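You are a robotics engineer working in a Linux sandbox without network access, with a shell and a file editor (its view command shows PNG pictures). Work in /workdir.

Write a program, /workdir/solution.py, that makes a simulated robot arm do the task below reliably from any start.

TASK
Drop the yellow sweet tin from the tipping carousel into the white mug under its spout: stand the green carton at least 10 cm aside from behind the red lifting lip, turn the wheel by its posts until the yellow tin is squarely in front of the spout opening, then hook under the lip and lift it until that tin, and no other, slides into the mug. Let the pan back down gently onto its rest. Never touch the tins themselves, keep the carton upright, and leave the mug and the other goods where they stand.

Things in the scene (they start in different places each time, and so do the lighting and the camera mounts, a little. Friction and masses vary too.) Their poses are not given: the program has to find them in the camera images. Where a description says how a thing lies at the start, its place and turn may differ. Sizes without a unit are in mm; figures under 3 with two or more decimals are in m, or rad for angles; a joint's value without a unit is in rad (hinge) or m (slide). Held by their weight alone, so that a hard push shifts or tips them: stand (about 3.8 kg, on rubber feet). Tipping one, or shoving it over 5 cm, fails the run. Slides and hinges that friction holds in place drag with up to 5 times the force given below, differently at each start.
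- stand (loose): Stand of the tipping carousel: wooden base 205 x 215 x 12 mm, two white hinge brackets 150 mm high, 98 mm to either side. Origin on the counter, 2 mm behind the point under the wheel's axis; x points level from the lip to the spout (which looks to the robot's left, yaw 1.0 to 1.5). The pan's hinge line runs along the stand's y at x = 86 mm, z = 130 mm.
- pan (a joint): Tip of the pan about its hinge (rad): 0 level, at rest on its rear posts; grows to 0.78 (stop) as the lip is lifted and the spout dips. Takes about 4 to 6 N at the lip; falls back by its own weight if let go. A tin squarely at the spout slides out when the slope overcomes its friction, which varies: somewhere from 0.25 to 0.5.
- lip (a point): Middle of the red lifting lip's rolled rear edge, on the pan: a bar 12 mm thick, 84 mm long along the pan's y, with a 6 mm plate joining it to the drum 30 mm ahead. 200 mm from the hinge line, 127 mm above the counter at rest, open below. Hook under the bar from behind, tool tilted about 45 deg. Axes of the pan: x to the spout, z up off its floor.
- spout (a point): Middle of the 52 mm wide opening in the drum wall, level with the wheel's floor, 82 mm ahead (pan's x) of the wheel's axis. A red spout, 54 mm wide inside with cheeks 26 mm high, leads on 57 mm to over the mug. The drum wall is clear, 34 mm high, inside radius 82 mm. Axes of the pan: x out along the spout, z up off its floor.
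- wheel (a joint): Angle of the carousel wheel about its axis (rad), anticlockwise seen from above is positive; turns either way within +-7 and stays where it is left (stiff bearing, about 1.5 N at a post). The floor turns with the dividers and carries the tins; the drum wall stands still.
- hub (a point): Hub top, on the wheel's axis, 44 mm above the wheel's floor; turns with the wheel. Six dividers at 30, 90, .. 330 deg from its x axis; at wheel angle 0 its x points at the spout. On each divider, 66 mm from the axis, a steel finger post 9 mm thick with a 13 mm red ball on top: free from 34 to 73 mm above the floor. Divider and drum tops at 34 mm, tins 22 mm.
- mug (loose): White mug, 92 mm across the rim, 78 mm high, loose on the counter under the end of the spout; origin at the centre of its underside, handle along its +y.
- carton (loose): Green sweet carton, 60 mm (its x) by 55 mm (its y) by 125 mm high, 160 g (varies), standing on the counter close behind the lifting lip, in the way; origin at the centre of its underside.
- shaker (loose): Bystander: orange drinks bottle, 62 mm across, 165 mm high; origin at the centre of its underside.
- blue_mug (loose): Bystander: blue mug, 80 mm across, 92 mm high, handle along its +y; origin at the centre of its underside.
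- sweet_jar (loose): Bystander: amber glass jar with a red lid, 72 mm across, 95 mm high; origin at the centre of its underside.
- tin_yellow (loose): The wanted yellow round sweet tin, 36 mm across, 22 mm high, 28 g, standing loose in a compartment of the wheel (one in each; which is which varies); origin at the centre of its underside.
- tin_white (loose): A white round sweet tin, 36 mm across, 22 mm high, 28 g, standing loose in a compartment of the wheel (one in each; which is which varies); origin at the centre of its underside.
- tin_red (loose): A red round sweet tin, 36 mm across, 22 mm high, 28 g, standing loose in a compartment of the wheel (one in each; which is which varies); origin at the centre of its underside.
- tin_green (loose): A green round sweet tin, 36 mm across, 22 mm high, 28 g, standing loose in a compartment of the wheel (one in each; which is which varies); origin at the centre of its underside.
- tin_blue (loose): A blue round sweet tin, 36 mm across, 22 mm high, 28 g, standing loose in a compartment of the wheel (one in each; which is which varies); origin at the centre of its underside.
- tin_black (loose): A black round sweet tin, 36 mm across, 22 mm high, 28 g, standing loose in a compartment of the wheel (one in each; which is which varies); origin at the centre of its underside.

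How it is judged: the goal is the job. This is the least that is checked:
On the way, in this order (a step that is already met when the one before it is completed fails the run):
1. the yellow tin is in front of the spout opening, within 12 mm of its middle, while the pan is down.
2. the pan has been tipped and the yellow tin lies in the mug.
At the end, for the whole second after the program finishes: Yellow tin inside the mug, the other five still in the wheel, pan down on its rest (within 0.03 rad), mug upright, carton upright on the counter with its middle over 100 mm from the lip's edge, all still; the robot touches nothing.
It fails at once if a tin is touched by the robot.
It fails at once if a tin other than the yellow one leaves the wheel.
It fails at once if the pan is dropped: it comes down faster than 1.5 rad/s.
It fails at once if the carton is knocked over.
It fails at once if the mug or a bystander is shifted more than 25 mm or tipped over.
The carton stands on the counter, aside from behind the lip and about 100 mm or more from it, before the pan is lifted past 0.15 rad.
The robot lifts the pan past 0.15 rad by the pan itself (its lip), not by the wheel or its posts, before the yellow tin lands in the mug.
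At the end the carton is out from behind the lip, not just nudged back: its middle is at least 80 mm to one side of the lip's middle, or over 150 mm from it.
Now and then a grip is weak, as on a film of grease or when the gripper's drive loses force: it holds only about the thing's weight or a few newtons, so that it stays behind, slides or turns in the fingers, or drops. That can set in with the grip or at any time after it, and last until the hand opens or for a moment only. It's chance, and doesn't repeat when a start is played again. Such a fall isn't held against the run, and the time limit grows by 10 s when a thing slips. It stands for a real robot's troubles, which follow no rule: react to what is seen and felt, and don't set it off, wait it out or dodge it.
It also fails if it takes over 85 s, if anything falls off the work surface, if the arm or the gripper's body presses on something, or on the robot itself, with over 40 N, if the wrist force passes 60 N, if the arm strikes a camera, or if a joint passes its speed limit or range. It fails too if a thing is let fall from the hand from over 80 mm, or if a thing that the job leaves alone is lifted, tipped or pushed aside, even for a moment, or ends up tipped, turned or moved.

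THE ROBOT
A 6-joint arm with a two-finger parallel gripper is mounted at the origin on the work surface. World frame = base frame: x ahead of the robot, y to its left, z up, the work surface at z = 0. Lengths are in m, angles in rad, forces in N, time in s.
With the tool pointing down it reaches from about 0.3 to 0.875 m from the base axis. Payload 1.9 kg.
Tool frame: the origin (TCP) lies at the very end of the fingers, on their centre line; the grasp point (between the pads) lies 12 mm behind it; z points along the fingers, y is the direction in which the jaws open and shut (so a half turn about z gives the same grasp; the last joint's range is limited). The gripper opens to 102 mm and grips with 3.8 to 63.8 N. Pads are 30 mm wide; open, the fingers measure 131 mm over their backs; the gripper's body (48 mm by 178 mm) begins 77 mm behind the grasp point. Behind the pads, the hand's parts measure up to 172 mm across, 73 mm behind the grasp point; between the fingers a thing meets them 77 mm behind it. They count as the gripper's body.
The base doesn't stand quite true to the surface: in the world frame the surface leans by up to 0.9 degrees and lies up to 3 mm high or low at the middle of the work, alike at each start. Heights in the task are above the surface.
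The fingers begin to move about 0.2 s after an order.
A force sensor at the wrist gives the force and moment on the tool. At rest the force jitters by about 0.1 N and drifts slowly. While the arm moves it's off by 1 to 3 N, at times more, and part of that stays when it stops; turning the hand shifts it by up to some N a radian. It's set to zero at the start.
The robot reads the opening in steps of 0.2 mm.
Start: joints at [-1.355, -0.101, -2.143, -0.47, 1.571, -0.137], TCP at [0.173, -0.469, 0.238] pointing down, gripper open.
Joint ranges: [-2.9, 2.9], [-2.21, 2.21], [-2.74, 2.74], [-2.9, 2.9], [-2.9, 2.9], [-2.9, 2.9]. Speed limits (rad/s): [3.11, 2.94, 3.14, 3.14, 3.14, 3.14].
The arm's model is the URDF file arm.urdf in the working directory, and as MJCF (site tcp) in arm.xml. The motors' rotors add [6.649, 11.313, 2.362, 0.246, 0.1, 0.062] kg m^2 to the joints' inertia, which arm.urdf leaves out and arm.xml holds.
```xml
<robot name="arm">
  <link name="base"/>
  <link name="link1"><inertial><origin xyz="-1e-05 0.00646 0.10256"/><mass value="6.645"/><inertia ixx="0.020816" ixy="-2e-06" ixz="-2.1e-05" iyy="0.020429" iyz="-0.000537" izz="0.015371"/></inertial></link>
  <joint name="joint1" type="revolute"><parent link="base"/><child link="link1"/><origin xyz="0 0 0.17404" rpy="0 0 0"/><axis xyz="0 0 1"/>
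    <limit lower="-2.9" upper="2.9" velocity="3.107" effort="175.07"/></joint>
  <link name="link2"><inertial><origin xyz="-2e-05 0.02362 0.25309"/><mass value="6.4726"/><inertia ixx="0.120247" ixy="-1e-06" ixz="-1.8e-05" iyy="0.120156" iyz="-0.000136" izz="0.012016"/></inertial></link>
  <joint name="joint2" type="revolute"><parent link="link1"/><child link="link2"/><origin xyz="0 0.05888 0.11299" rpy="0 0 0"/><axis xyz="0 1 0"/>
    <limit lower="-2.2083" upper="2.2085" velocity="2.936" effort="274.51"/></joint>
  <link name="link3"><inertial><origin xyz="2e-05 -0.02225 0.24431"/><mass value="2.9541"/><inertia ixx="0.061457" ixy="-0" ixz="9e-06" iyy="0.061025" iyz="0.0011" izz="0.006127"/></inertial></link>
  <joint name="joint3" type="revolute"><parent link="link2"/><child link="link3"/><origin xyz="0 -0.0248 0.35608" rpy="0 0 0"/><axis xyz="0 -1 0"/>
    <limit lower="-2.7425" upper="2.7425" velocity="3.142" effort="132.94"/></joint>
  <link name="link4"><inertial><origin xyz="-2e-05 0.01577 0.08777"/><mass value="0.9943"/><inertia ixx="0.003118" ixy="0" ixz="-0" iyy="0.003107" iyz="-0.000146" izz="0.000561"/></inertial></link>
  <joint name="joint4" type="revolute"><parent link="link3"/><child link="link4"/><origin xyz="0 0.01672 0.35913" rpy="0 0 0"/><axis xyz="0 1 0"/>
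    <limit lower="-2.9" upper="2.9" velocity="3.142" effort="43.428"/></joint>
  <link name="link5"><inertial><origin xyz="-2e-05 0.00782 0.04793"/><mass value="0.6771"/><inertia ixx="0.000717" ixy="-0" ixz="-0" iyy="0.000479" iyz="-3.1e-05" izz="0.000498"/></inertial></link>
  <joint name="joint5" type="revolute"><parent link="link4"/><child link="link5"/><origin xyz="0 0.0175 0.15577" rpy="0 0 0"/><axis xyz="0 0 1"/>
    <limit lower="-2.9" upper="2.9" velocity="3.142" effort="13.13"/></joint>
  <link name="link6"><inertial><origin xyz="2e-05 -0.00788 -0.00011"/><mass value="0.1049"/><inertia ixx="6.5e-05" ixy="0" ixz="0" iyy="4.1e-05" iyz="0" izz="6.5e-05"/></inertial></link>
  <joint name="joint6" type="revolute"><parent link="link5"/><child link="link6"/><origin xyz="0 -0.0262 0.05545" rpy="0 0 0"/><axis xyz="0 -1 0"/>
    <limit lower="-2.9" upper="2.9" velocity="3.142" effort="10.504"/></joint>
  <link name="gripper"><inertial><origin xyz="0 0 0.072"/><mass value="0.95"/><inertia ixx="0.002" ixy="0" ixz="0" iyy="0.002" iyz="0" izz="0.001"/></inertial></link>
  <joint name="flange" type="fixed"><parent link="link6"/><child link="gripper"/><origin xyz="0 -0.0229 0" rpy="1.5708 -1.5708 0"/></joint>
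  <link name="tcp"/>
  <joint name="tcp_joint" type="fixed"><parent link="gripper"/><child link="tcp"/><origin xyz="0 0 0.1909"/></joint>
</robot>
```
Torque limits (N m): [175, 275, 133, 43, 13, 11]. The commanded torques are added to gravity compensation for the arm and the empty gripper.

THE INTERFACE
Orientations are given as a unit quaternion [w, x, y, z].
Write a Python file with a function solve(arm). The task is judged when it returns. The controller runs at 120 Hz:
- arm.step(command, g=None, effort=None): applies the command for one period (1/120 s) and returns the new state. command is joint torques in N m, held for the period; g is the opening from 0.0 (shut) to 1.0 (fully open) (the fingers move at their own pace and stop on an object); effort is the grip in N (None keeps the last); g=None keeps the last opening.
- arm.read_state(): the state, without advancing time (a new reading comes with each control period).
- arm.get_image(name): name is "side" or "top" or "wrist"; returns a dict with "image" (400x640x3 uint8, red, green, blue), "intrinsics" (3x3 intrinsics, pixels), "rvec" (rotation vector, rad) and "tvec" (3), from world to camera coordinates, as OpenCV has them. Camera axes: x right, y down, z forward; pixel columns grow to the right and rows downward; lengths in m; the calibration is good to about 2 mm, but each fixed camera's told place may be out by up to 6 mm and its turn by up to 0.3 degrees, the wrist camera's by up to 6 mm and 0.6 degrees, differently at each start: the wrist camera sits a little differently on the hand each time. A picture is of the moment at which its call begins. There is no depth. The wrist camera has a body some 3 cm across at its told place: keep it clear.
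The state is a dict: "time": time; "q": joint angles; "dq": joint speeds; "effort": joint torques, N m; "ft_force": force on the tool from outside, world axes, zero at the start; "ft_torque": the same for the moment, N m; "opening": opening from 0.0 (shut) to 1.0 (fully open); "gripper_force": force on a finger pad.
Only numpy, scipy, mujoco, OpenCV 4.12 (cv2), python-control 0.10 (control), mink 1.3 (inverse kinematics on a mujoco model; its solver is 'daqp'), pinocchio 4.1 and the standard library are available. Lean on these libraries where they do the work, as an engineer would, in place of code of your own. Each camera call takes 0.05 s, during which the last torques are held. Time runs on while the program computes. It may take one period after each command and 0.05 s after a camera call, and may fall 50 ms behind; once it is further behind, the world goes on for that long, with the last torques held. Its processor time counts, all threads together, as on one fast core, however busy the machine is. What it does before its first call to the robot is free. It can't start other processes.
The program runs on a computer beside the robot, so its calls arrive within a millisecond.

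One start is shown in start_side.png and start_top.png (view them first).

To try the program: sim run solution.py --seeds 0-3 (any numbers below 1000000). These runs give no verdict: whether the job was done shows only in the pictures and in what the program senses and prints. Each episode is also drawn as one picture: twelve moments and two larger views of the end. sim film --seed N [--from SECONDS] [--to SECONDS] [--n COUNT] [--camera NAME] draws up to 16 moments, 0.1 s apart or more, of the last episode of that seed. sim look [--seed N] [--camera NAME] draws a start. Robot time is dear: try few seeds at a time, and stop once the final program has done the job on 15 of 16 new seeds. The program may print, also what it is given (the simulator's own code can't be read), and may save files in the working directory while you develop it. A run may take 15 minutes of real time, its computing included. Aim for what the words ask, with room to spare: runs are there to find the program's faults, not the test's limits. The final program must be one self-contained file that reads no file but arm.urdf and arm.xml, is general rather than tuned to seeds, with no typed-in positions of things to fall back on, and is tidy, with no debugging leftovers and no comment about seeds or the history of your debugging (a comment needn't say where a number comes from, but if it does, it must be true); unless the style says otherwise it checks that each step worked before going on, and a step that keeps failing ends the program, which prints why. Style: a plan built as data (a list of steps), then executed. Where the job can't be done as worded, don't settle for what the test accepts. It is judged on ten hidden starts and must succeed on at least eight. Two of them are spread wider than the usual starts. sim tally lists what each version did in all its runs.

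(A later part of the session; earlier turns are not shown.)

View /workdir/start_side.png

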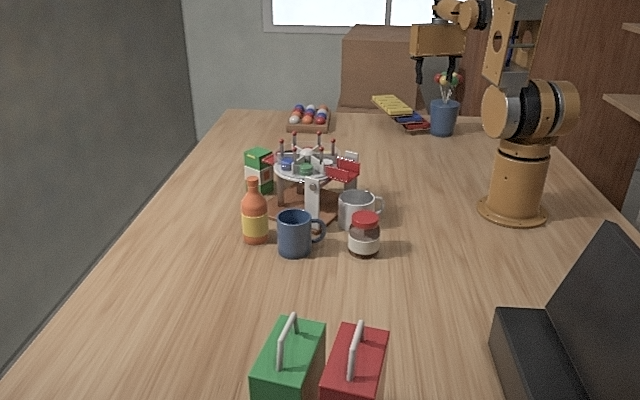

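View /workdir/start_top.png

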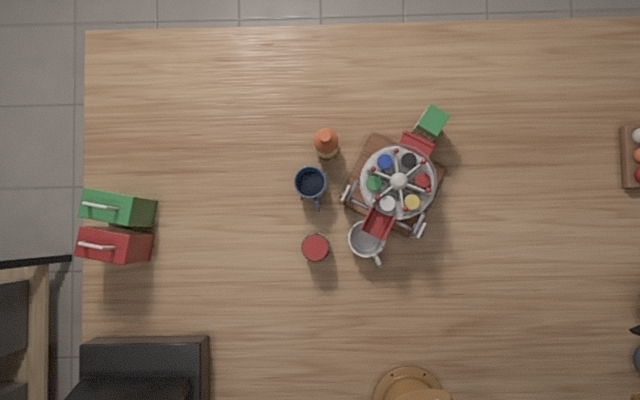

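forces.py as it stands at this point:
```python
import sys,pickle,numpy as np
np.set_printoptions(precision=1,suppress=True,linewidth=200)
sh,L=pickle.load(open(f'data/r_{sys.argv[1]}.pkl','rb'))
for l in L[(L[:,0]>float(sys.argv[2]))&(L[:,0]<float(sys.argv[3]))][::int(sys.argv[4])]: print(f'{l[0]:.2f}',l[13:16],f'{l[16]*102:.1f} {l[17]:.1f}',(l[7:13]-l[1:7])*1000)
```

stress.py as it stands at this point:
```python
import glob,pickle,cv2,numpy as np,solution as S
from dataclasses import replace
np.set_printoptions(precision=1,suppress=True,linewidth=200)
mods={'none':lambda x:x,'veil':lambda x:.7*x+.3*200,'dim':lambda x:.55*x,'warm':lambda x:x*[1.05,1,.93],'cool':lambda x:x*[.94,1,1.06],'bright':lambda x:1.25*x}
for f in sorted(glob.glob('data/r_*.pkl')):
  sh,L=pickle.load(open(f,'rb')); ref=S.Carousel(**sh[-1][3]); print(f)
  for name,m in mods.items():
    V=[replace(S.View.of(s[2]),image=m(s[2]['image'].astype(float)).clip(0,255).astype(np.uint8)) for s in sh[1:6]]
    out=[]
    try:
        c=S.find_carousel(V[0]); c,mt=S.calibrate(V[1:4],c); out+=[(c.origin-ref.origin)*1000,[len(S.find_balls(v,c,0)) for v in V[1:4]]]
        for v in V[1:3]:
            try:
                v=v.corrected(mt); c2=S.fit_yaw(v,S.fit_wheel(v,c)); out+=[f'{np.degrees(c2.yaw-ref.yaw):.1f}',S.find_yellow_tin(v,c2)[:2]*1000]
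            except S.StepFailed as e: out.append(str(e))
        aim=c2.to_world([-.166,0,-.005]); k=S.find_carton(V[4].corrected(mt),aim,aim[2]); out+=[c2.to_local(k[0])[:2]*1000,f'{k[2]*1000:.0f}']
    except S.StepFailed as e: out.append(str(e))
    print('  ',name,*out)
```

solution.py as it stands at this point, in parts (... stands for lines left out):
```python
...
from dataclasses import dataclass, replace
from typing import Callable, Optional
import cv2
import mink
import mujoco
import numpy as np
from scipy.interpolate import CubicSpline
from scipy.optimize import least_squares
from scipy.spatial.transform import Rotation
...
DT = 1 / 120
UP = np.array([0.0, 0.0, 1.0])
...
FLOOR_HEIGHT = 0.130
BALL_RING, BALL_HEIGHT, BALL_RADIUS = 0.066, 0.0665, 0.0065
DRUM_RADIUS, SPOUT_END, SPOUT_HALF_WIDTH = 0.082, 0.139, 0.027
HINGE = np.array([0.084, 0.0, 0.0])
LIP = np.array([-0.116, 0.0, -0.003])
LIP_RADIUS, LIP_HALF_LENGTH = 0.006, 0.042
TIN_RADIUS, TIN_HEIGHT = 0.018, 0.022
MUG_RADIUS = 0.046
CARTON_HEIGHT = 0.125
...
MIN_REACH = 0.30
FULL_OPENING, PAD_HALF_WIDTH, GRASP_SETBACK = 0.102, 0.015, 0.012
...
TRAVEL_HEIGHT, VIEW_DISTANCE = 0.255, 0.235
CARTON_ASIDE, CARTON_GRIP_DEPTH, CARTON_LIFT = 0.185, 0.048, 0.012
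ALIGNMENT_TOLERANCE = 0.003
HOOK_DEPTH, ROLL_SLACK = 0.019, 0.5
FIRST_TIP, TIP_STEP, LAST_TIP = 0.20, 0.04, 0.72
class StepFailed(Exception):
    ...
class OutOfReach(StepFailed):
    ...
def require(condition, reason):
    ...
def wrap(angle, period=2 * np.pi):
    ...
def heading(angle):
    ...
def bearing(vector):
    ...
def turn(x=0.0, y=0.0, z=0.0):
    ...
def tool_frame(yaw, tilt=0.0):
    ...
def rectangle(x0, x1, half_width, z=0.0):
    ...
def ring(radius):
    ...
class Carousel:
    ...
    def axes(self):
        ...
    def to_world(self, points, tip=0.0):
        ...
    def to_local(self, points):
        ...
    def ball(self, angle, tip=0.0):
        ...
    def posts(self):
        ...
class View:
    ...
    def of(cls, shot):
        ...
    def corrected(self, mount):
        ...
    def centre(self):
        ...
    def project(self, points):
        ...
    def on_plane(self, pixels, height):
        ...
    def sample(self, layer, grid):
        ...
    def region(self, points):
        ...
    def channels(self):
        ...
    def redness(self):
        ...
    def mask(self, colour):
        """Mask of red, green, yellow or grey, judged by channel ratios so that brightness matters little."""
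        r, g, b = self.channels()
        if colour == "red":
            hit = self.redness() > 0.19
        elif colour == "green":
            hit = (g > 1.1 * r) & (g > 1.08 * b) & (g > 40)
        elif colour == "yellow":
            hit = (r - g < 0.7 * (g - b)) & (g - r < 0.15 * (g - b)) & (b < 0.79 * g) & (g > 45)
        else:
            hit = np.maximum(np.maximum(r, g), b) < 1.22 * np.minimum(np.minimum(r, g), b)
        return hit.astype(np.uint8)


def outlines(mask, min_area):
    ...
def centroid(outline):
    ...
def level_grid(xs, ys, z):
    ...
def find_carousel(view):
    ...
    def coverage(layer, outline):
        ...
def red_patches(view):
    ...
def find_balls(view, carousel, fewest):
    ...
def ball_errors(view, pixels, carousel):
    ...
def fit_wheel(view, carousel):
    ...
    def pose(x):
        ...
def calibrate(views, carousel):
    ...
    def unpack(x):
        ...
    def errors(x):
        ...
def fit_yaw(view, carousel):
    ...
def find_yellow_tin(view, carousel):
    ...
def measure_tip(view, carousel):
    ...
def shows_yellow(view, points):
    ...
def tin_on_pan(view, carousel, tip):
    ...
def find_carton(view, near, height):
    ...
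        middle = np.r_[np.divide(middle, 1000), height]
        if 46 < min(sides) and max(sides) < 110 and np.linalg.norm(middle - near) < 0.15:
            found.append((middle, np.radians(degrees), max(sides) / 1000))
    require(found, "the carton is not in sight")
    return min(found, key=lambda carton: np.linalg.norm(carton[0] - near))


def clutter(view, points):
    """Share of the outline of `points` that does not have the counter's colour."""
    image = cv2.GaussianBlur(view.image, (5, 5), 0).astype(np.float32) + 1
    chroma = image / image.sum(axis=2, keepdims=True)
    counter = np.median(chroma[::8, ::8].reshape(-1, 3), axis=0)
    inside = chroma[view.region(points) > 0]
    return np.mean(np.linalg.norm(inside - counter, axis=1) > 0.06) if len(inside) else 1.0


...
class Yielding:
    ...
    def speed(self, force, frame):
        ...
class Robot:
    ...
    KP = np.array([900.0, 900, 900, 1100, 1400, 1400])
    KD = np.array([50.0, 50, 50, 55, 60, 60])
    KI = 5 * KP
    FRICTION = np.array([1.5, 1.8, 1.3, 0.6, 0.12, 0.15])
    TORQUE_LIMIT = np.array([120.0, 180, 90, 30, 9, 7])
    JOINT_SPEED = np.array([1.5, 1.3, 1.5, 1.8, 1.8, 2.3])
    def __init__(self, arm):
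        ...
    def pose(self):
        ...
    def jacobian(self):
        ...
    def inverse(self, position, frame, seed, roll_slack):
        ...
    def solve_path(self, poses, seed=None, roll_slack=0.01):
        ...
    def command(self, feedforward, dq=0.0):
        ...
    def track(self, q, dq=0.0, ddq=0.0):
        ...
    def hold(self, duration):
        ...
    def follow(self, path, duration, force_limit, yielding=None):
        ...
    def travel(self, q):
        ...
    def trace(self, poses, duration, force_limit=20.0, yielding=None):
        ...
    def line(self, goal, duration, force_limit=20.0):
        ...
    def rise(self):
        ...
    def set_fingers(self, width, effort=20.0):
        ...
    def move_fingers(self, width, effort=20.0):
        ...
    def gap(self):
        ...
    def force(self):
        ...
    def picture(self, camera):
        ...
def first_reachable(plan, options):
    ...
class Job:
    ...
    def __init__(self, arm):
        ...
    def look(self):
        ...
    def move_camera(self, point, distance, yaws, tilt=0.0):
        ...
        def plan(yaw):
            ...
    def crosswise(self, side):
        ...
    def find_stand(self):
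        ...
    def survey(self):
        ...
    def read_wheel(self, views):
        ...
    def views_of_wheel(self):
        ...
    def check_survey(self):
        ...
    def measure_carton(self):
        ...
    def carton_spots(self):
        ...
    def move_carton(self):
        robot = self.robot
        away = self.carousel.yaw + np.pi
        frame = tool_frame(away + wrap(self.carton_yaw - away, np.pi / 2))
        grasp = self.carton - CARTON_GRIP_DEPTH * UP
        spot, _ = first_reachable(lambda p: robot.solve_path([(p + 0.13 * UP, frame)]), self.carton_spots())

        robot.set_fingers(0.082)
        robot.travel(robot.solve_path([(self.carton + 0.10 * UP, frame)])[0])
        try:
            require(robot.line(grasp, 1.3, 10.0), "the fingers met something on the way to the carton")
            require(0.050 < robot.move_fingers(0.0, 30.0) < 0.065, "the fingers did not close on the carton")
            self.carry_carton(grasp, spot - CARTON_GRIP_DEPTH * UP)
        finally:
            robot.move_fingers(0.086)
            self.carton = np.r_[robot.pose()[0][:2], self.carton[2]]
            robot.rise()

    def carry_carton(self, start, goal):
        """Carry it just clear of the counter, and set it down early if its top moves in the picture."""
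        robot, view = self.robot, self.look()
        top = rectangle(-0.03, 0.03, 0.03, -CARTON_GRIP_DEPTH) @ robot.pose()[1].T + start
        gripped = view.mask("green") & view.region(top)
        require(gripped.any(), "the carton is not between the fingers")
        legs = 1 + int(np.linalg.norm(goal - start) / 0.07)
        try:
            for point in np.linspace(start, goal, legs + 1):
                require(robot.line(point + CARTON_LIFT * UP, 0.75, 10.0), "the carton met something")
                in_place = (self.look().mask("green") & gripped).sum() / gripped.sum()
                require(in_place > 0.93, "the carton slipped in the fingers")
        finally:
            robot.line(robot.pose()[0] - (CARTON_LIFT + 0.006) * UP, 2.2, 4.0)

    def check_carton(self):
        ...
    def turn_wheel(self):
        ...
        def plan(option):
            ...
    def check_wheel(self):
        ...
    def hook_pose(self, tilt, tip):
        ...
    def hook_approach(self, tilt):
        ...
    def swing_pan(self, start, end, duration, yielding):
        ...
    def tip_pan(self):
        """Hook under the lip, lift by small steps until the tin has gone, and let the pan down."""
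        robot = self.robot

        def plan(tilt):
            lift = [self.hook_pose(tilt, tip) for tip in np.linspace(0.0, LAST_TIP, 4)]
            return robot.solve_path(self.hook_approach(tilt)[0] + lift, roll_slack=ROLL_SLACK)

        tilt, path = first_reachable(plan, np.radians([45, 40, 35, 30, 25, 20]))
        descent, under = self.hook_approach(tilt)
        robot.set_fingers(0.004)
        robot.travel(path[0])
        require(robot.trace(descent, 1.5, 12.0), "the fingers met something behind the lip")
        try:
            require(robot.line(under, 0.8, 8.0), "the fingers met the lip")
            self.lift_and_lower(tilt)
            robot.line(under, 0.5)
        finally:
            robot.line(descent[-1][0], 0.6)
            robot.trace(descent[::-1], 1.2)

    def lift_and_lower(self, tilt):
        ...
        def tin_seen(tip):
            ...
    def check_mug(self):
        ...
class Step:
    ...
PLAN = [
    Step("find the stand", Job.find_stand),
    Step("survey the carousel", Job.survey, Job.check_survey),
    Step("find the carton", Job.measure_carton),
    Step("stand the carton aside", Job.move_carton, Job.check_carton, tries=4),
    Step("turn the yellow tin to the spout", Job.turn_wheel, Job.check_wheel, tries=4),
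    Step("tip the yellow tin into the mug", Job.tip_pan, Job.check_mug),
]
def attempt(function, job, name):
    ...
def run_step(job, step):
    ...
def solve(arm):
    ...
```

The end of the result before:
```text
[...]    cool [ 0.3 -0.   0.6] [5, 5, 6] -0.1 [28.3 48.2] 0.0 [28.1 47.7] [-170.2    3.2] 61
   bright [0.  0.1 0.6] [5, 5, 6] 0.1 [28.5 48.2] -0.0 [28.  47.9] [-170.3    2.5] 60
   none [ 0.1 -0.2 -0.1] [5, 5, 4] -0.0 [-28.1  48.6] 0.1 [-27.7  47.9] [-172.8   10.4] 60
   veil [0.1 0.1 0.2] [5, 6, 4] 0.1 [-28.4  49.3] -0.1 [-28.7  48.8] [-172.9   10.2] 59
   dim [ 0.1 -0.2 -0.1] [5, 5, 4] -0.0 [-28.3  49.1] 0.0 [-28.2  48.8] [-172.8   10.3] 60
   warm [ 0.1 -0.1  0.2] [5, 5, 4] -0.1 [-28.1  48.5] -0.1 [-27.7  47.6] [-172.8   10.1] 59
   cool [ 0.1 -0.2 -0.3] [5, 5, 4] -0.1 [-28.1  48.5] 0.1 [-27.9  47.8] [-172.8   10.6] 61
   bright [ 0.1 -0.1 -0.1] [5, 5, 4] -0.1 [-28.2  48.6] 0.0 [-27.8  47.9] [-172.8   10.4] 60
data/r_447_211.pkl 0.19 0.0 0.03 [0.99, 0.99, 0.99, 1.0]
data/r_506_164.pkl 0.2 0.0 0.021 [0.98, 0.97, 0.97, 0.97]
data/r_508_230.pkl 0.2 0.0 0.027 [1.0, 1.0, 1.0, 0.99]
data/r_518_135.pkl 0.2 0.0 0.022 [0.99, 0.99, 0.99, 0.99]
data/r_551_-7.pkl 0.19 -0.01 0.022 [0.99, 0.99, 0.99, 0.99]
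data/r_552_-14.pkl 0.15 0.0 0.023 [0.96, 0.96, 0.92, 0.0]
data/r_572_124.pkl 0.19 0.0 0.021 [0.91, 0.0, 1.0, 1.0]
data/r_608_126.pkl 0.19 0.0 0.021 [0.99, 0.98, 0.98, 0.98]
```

```bash
cd /workdir; python3 - <<'E'
import glob,pickle,numpy as np,solution as S,cv2
class A:
    def read_state(s): return {'q':np.zeros(6)}
r=S.Robot(A())
for f in sorted(glob.glob('data/r_*.pkl')):
  sh,L=pickle.load(open(f,'rb')); m=sh[-1][4]
  V=[S.View.of(s[2]).corrected(m) for s in sh[6:11]]
  r.target=L[np.searchsorted(L[:,0],sh[6][0]),1:7]; p,R=r.pose()
  reg=V[0].region(S.rectangle(-.03,.03,.03,-.048)@R.T+p); reg2=V[0].region(S.rectangle(-.026,.026,.026,-.048)@R.T+p)
  o=[]
  for rg in (reg,reg2):
    g=V[0].mask('green')&rg; o.append([round(float((v.mask('green')&g).sum()/g.sum()),3) for v in V[1:]])
  print(f,*o)
E
```

```text
data/r_447_211.pkl [0.994, 0.996, 0.997, 0.998] [0.998, 1.0, 1.0, 1.0]
data/r_506_164.pkl [0.979, 0.974, 0.977, 0.974] [1.0, 1.0, 1.0, 1.0]
data/r_508_230.pkl [1.0, 0.999, 0.998, 0.993] [1.0, 1.0, 0.999, 0.996]
data/r_518_135.pkl [0.995, 0.993, 0.992, 0.989] [0.998, 0.999, 0.999, 0.997]
data/r_551_-7.pkl [0.996, 0.994, 0.997, 0.996] [1.0, 1.0, 1.0, 0.999]
data/r_552_-14.pkl [0.962, 0.965, 0.92, 0.0] [0.957, 0.96, 0.941, 0.0]
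data/r_572_124.pkl [0.91, 0.0, 0.997, 0.997] [0.946, 0.0, 1.0, 0.999]
data/r_608_126.pkl [0.999, 0.995, 0.995, 0.994] [1.0, 0.995, 0.997, 0.995]
```

```bash
cd /workdir; python3 - <<'E'
import glob,pickle,numpy as np,solution as S,cv2
rows=[]
for t in ('552_-14','572_124','506_164'):
  sh,L=pickle.load(open(f'data/r_{t}.pkl','rb')); I=[]
  for s in sh[6:10]:
    v=S.View.of(s[2]); o=v.image[...,::-1].copy(); cv2.drawContours(o,S.outlines(v.mask('green'),10),-1,(255,0,255),1); I.append(cv2.resize(o[160:320,240:460],None,fx=2,fy=2))
  rows.append(np.hstack(I))
cv2.imwrite('m.png',np.vstack(rows))
E
python3 forces.py 552_-14 11.6 15 16
```

View /workdir/m.png

```text
11.61 [-0.3 -0.3 -0.8] 54.9 30.0 [ 0.   0.  -0.  -0.3 -0.2 -0.1]
11.74 [-0.1  0.3 -0.2] 54.9 30.0 [ 0.1 -0.  -0.  -0.3 -0.2 -0.1]
11.88 [-0.2  0.1 -0.1] 54.9 30.0 [ 0.1 -0.  -0.  -0.3 -0.2 -0.1]
12.06 [-0.3 -0.1 -1.5] 54.9 30.0 [ 0.1 -0.1  0.1  0.3 -0.2 -0.1]
12.19 [-0.3 -0.1 -1.4] 54.9 30.0 [ 0.1  0.3  0.7  1.2 -0.2 -0.1]
12.32 [-0.1 -0.  -1.5] 54.9 30.0 [ 0.   0.5  0.7  0.3 -0.2 -0.1]
12.46 [-0.3 -0.1 -1.6] 54.9 30.0 [ 0.   0.3  0.2 -0.  -0.2 -0.1]
12.59 [-0.4  0.2 -1.7] 54.9 30.0 [ 0.   0.1  0.2  0.3 -0.2  0.1]
12.72 [-0.3  0.1 -1.7] 54.9 30.0 [-0.  -0.1  0.2  0.7 -0.2  0.1]
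12.86 [-0.3  0.1 -1.7] 54.9 30.0 [-0.  -0.1  0.1  0.7 -0.2  0.1]
13.04 [ 0.3  0.6 -1.4] 54.9 30.0 [ 0.3  0.4 -0.1 -0.8 -0.2  1.9]
13.18 [ 0.2  0.6 -1.6] 54.9 30.0 [ 1.4  0.9  1.2 -1.  -0.1  2.2]
13.31 [-0.8 -0.3 -1.1] 54.9 30.0 [1.9 1.  1.5 0.1 0.  2.1]
13.44 [-0.4 -0.5 -1.4] 54.9 30.0 [1.3 0.7 1.1 0.2 0.  1.4]
13.57 [-0.8 -0.5 -1.9] 54.9 30.0 [ 0.3  0.1  0.2 -0.1  0.1  0.4]
13.71 [-0.2  0.1 -1.7] 54.9 30.0 [-0.1 -0.1 -0.2 -0.5  0.1 -0.2]
13.89 [-0.1  0.1 -1.6] 54.9 30.0 [-0.1 -0.  -0.2 -0.5  0.1 -0.2]
14.03 [-0.5  1.  -1.4] 54.9 30.0 [0.9 0.4 0.8 0.6 0.  1.1]
14.16 [-0.4  0.8  0.1] 55.9 0.0 [1.8 0.8 1.4 1.5 0.1 1.9]
14.29 [ 0.3  0.7 -0.3] 56.5 0.2 [2.  0.7 1.2 1.2 0.  2. ]
14.43 [-0.2 -0.2 -0.1] 56.5 0.1 [1.2 0.4 0.8 0.5 0.  1.4]
14.56 [-0.4 -0.1 -0.3] 56.5 0.2 [ 0.2  0.   0.1 -0.4  0.1  0.3]
14.69 [-0.4  0.5 -0.5] 56.5 0.1 [-0.1 -0.1 -0.2 -0.6 -0.  -0.3]
14.88 [-0.4  0.5 -0.4] 56.5 0.2 [-0.  -0.  -0.2 -0.6 -0.  -0.2]
```

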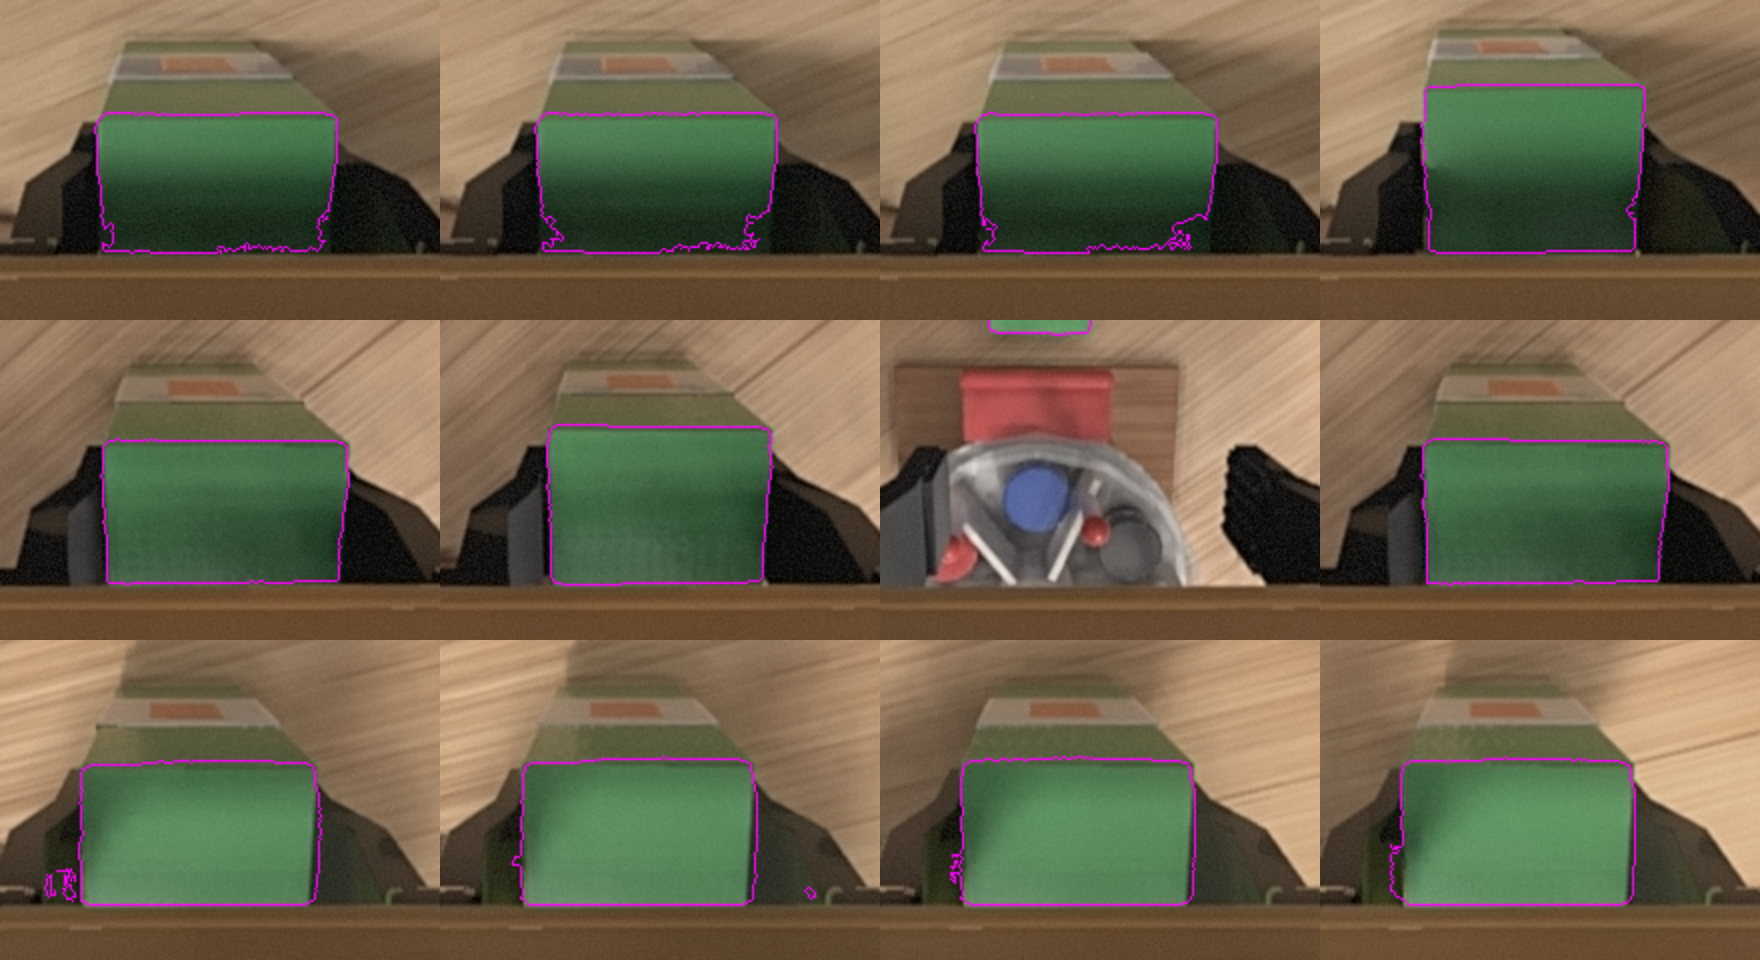

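```bash
cd /workdir; python3 - <<'E'
s=open('solution.py').read()
def rep(a,b):
    global s
    assert s.count(a)==1,(a,s.count(a))
    s=s.replace(a,b)
def between(a,b,new):
    global s
    i=s.index(a); j=s.index(b,i); s=s[:i]+new+s[j:]
rep("(g > 1.08 * b) & (g > 40)","(g > 1.08 * b) & (b > 0.78 * r) & (g > 35)")
rep('''def clutter(''','''def held_carton_edge(view):
    """Row, left end and right end, in pixels, of the near edge of the held carton's top."""
    patches = outlines(view.mask("green"), 1500)
    require(patches, "the carton is not between the fingers")
    columns, rows = patches[0].reshape(-1, 2).T
    edge = columns[rows < rows.min() + 15]
    return np.array([rows.min(), edge.min(), edge.max()])


def clutter(''')
between("        robot, view = self.robot, self.look()","        legs =",'''        robot = self.robot
        edge = held_carton_edge(self.look())
''')
between("                in_place =","        finally",'''                require(np.abs(held_carton_edge(self.look()) - edge).max() <= 4, "the carton slipped in the fingers")
''')
rep("of the near edge of the held","of the upper edge of the held")
open('solution.py','w').write(s)
E
python3 - <<'E'
import glob,pickle,numpy as np,solution as S,cv2
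for f in sorted(glob.glob('data/r_*.pkl')):
  sh,L=pickle.load(open(f,'rb'))
  V=[S.View.of(s[2]) for s in sh[6:11]]; e=S.held_carton_edge(V[0])
  print(f,*[S.held_carton_edge(v)-e for v in V[1:]])
E
python3 stress.py | awk '{print $NF}' | grep -v pkl | sort | uniq -c; awk 'length>120' solution.py
sim run solution.py --seeds 102; sim run solution.py --seeds 200-207
```

```text
data/r_447_211.pkl [-1  0  0] [0 0 0] [0 0 0] [0 0 0]
data/r_506_164.pkl [-1  1 -1] [-1  0 -1] [-1  0 -1] [ 0  1 -1]
data/r_508_230.pkl [0 0 0] [ 0 -1  0] [ 0 -1 -1] [ 1 -1 -1]
data/r_518_135.pkl [0 0 1] [0 0 0] [0 0 0] [0 0 0]
data/r_551_-7.pkl [0 0 0] [0 0 0] [0 0 0] [ 0  0 -1]
data/r_552_-14.pkl [0 0 0] [ 0 -1  0] [-15   5  -6] [-116    1  -67]
data/r_572_124.pkl [-7  2 -8] [-113    4  -66] [0 0 0] [0 0 0]
data/r_608_126.pkl [0 0 0] [0 0 0] [ 0 -1 -1] [ 1 -1  0]
      2 56
      2 57
      6 58
     13 59
     16 60
      9 61
seed 102: ran (51.41 s, 0.05 s of it while the program computed)
  peaks (forces smoothed over 0.04 s; joint_speed as a share of its limit): {'wrist_N': 13.5, 'joint_speed': 0.73}
  printed:
    Done after 49.8 s: the yellow tin is in the mug.
seed 102 drawn, picture: /workdir/pics/film_21_102.png
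1 run
seed 200: ran (49.69 s)
  peaks (forces smoothed over 0.04 s; joint_speed as a share of its limit): {'wrist_N': 12.29, 'joint_speed': 0.73}
  printed:
    Done after 48.0 s: the yellow tin is in the mug.
seed 201: ran (51.72 s)
  peaks (forces smoothed over 0.04 s; joint_speed as a share of its limit): {'wrist_N': 11.0, 'joint_speed': 0.73}
  printed:
    Done after 50.1 s: the yellow tin is in the mug.
seed 202: ran (52.38 s)
  peaks (forces smoothed over 0.04 s; joint_speed as a share of its limit): {'wrist_N': 9.14, 'joint_speed': 0.73}
  printed:
    Done after 50.7 s: the yellow tin is in the mug.
seed 203: ran (51.53 s)
  peaks (forces smoothed over 0.04 s; joint_speed as a share of its limit): {'wrist_N': 12.88, 'joint_speed': 0.73}
  printed:
    Done after 49.9 s: the yellow tin is in the mug.
seed 204: ran (53.81 s)
  peaks (forces smoothed over 0.04 s; joint_speed as a share of its limit): {'wrist_N': 13.04, 'joint_speed': 0.73}
  printed:
    Done after 52.1 s: the yellow tin is in the mug.
seed 205: ran (53.93 s)
  peaks (forces smoothed over 0.04 s; joint_speed as a share of its limit): {'wrist_N': 13.75, 'joint_speed': 0.73}
  printed:
    Done after 52.3 s: the yellow tin is in the mug.
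seed 206: ran (51.1 s)
  peaks (forces smoothed over 0.04 s; joint_speed as a share of its limit): {'wrist_N': 12.89, 'joint_speed': 0.73}
  printed:
    Done after 49.4 s: the yellow tin is in the mug.
seed 207: ran (50.58 s)
  peaks (forces smoothed over 0.04 s; joint_speed as a share of its limit): {'wrist_N': 13.09, 'joint_speed': 0.73}
  printed:
    Done after 48.9 s: the yellow tin is in the mug.
seed 200 drawn, picture: /workdir/pics/film_29_200.png
seed 201 drawn, picture: /workdir/pics/film_29_201.png
seed 202 drawn, picture: /workdir/pics/film_29_202.png
seed 203 drawn, picture: /workdir/pics/film_29_203.png
seed 204 drawn, picture: /workdir/pics/film_29_204.png
seed 205 drawn, picture: /workdir/pics/film_29_205.png
seed 206 drawn, picture: /workdir/pics/film_29_206.png
seed 207 drawn, picture: /workdir/pics/film_29_207.png
8 run
```

```bash
cd /workdir; sim run solution.py --seeds 208-215 | grep -v drawn; python3 - <<'E'
import cv2,glob,numpy as np
for name,seeds in (('m.png',range(200,208)),('m2.png',range(208,216))):
    I=[]
    for s in seeds:
        im=cv2.imread(glob.glob(f'pics/film_*_{s}.png')[-1])[675:]
        im=np.hstack([im[:330,200:600],im[50:380,780:1200]]); cv2.putText(im,str(s),(5,25),0,.8,(255,255,255),2); I.append(im)
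    cv2.imwrite(name,np.vstack([np.hstack(I[i:i+2]) for i in range(0,8,2)]))
E
sim tally solution.py
```

View /workdir/m.png

View /workdir/m2.png

```text
seed 208: ran (51.29 s)
  peaks (forces smoothed over 0.04 s; joint_speed as a share of its limit): {'wrist_N': 11.78, 'joint_speed': 0.73}
  printed:
    Done after 49.6 s: the yellow tin is in the mug.
seed 209: ran (54.08 s)
  peaks (forces smoothed over 0.04 s; joint_speed as a share of its limit): {'wrist_N': 14.25, 'joint_speed': 0.73}
  printed:
    Done after 52.4 s: the yellow tin is in the mug.
seed 210: ran (59.53 s)
  peaks (forces smoothed over 0.04 s; joint_speed as a share of its limit): {'wrist_N': 12.21, 'joint_speed': 0.73}
  printed:
    stand the carton aside: the carton slipped in the fingers
    stand the carton aside: the carton stands only 120 mm aside
    stand the carton aside: the carton slipped in the fingers
    Done after 57.9 s: the yellow tin is in the mug.
seed 211: ran (49.63 s)
  peaks (forces smoothed over 0.04 s; joint_speed as a share of its limit): {'wrist_N': 13.66, 'joint_speed': 0.73}
  printed:
    Done after 48.0 s: the yellow tin is in the mug.
seed 212: ran (49.73 s)
  peaks (forces smoothed over 0.04 s; joint_speed as a share of its limit): {'wrist_N': 12.24, 'joint_speed': 0.73}
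  printed:
    Done after 48.1 s: the yellow tin is in the mug.
seed 213: ran (52.3 s)
  peaks (forces smoothed over 0.04 s; joint_speed as a share of its limit): {'wrist_N': 11.68, 'joint_speed': 0.73}
  printed:
    Done after 50.6 s: the yellow tin is in the mug.
seed 214: ran (53.28 s)
  peaks (forces smoothed over 0.04 s; joint_speed as a share of its limit): {'wrist_N': 12.19, 'joint_speed': 0.73}
  printed:
    Done after 51.6 s: the yellow tin is in the mug.
seed 215: ran (52.38 s)
  peaks (forces smoothed over 0.04 s; joint_speed as a share of its limit): {'wrist_N': 11.65, 'joint_speed': 0.73}
  printed:
    Done after 50.7 s: the yellow tin is in the mug.
8 run
version 1, probe.py: 1 runs, on seeds 0; peak wrist force 0 N, highest fall 0 mm, largest shift of a thing to be left alone 0 mm
version 2, probe.py: 1 runs, on seeds 0; peak wrist force 1 N, highest fall 0 mm, largest shift of a thing to be left alone 0 mm
version 3, dbg.py: 1 runs, on seeds 0; peak wrist force 18 N, highest fall 0 mm, largest shift of a thing to be left alone 0 mm
version 4, dbg.py: 2 runs, on seeds 0-1; peak wrist force 11 N, highest fall 45 mm, largest shift of a thing to be left alone 0 mm
version 5, dbg.py: 6 runs, on seeds 2-7; peak wrist force 13 N, highest fall 59 mm, largest shift of a thing to be left alone 0 mm
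version 6, t.py: 1 runs, on seeds 3; peak wrist force 19 N, highest fall 50 mm, largest shift of a thing to be left alone 0 mm
version 7, solution.py: 8 runs, on seeds 100-107; peak wrist force 14 N, highest fall 64 mm, largest shift of a thing to be left alone 0 mm
version 8, solution.py as it stands: 17 runs, on seeds 102,200-215; peak wrist force 14 N, highest fall 60 mm, largest shift of a thing to be left alone 0 mm
```

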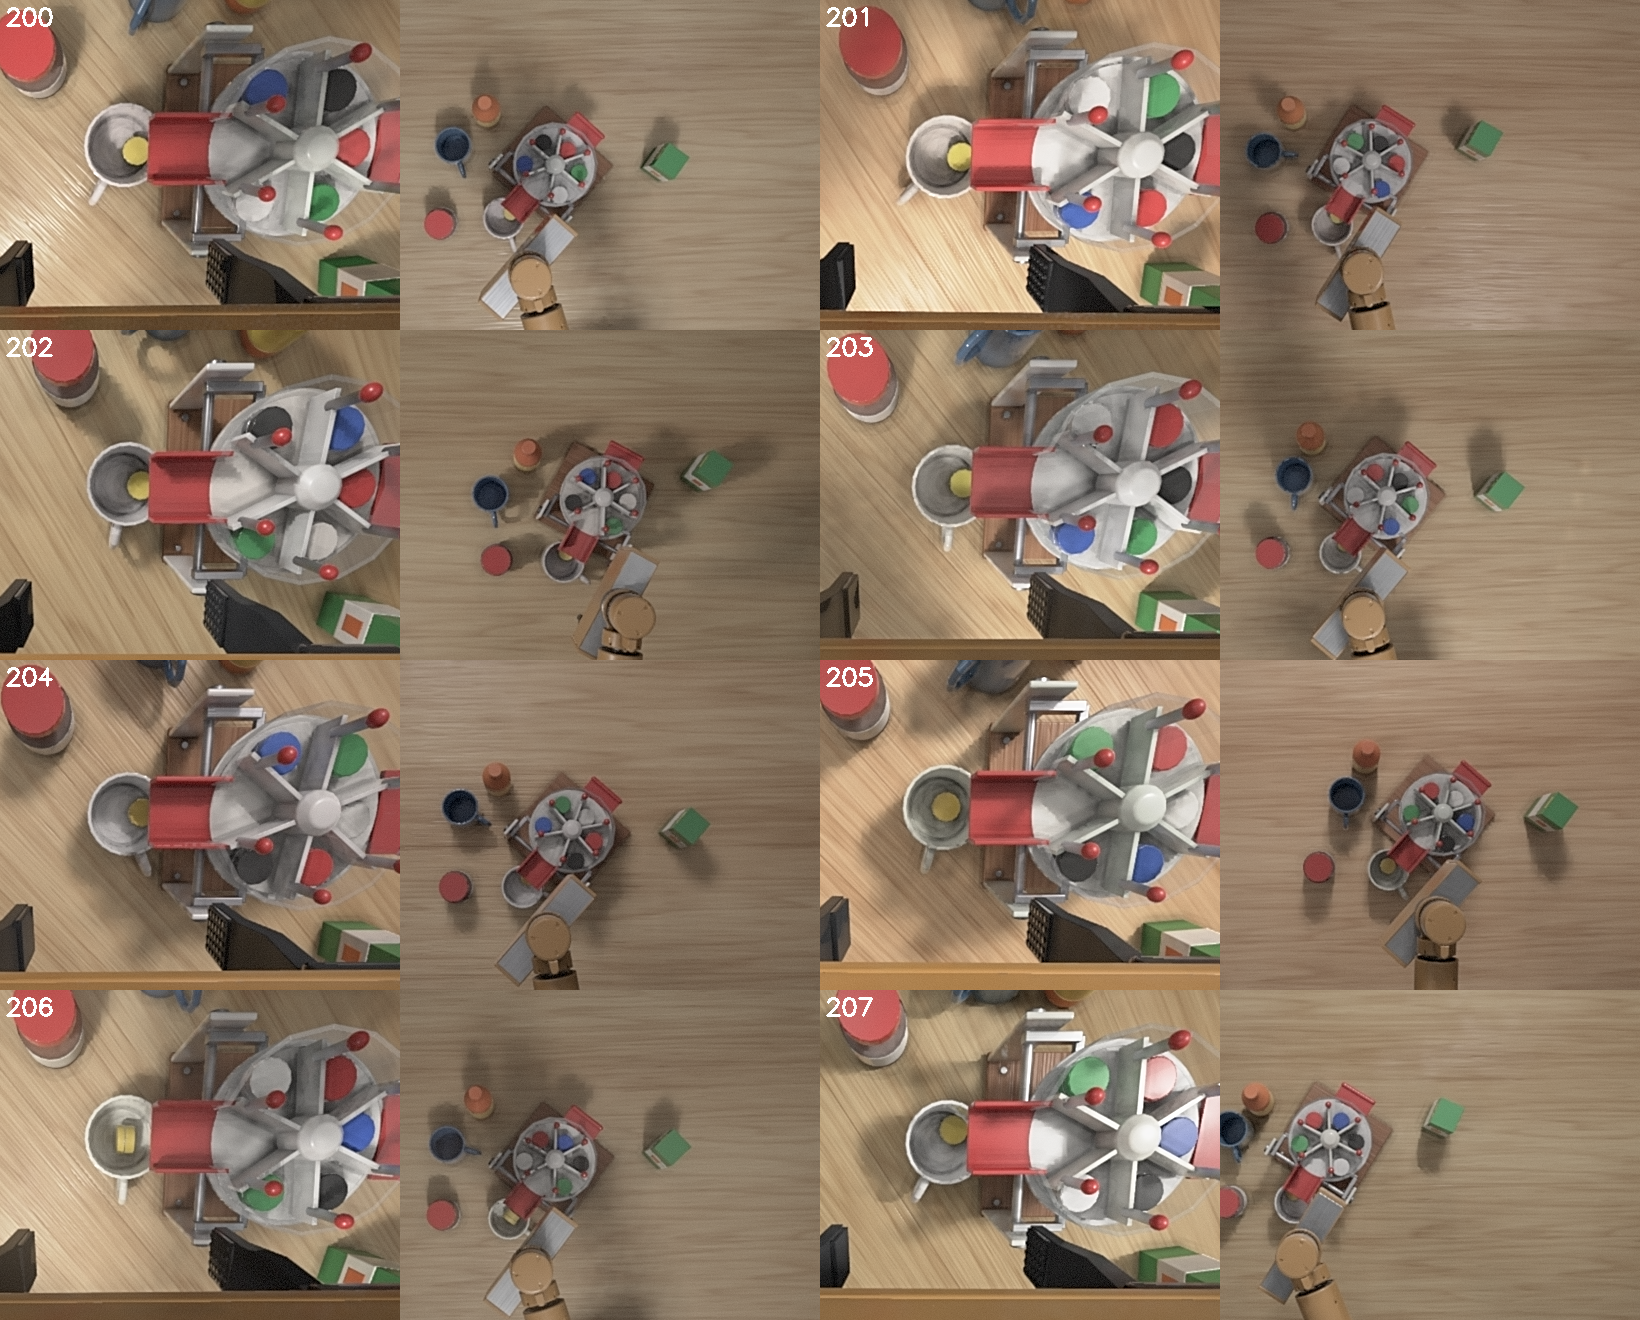

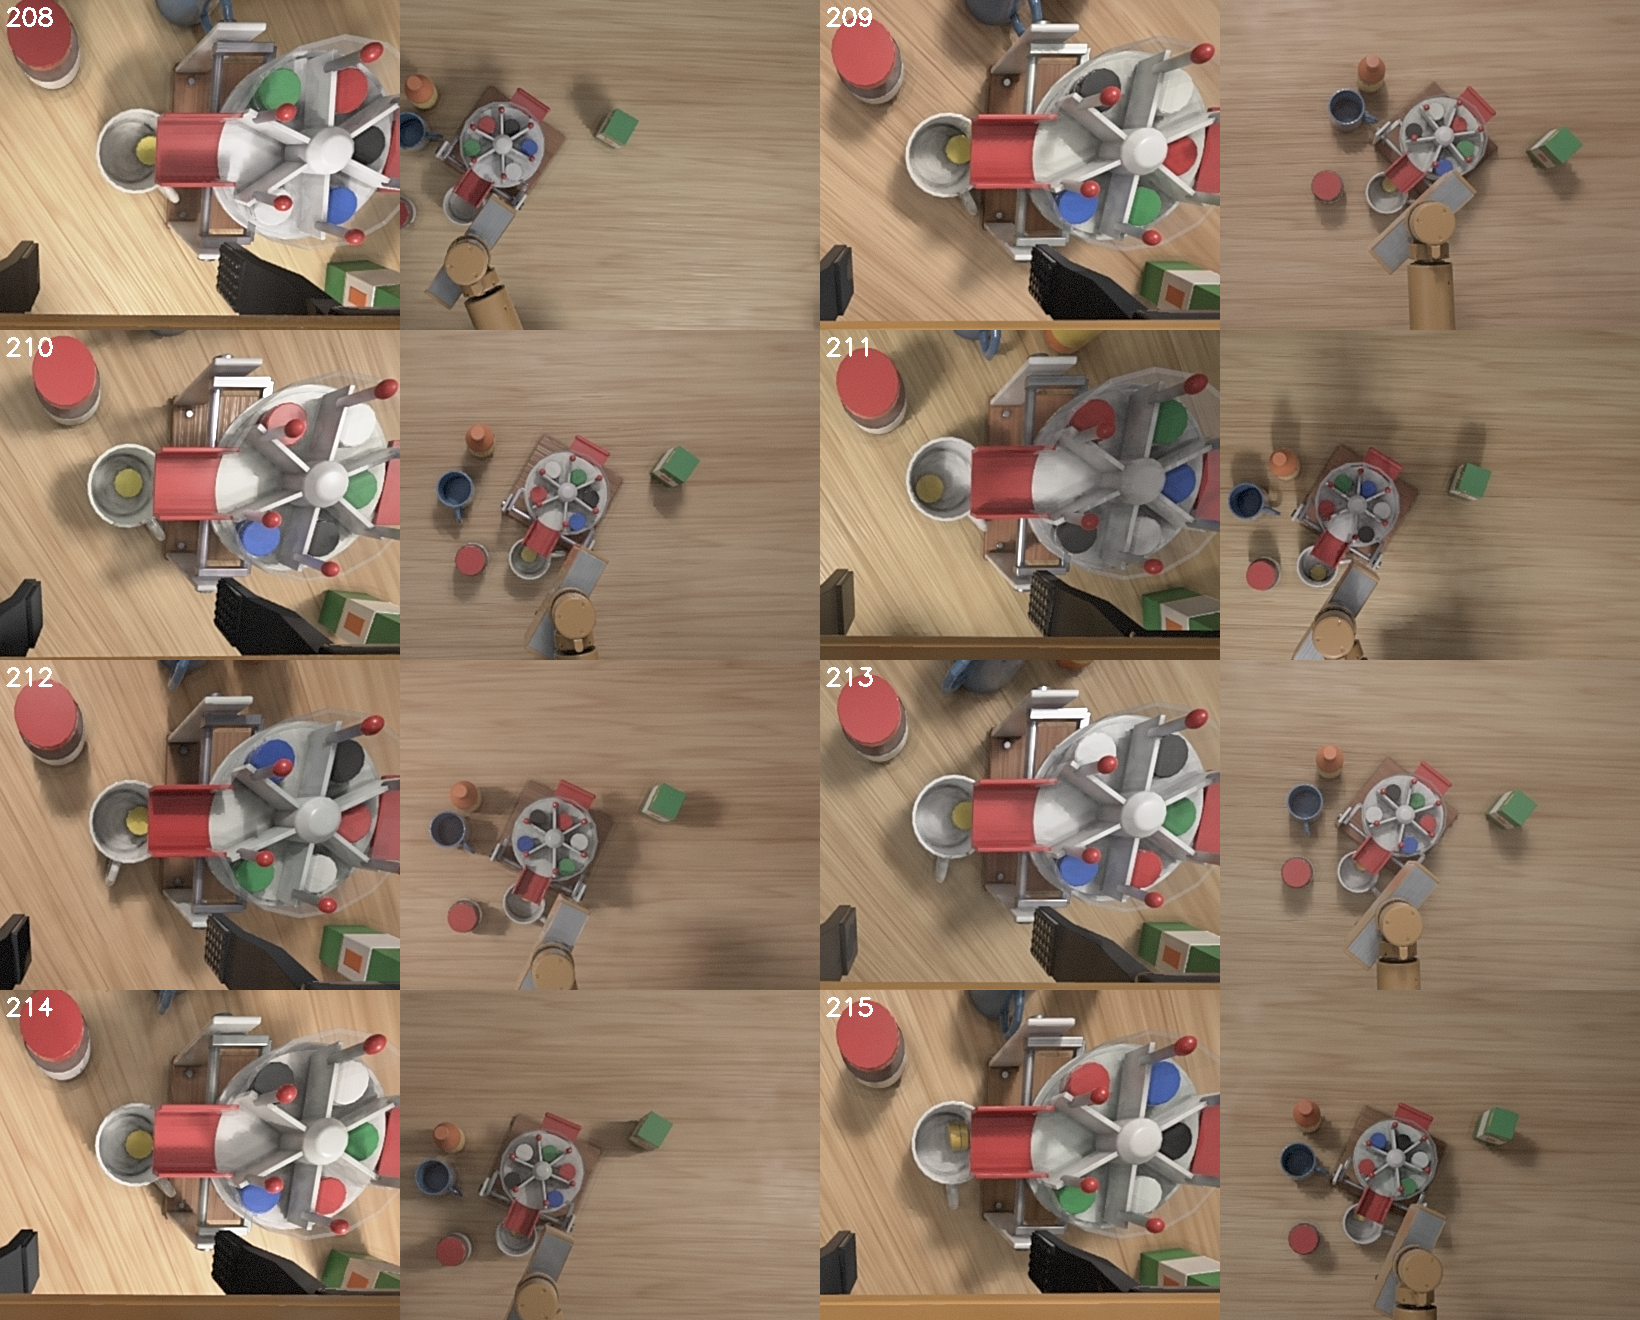

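```bash
cd /workdir; rm -rf data __pycache__ m.png m2.png probe.py motion.py off1.py dbg.py dbg_tail.py t.py reach.py show.py forces.py crop.py col.py yel.py clut.py stress.py tops.py; ls; grep -nE "seed|print|open\(" solution.py; sim tally solution.py | tail -1
```

```text
arm.urdf
arm.xml
pics
solution.py
start_side.png
start_top.png
416:    def inverse(self, position, frame, seed, roll_slack):
417:        self.config.update(seed)
432:    def solve_path(self, poses, seed=None, roll_slack=0.01):
434:        if seed is None:
438:            seed = np.array([base, 0.2, -1.7, -0.33, np.pi / 2, roll])
441:            seed = self.inverse(position, frame, seed, roll_slack)
442:            path.append(seed)
826:        print(f"{name}: {reason}")
846:            print(f"Stopped: could not {step.name} in {step.tries} tries.")
849:        print(f"Done after {job.robot.state['time']:.1f} s: the yellow tin is in the mug.")
version 8, solution.py as it stands: 17 runs, on seeds 102,200-215; peak wrist force 14 N, highest fall 60 mm, largest shift of a thing to be left alone 0 mm
```

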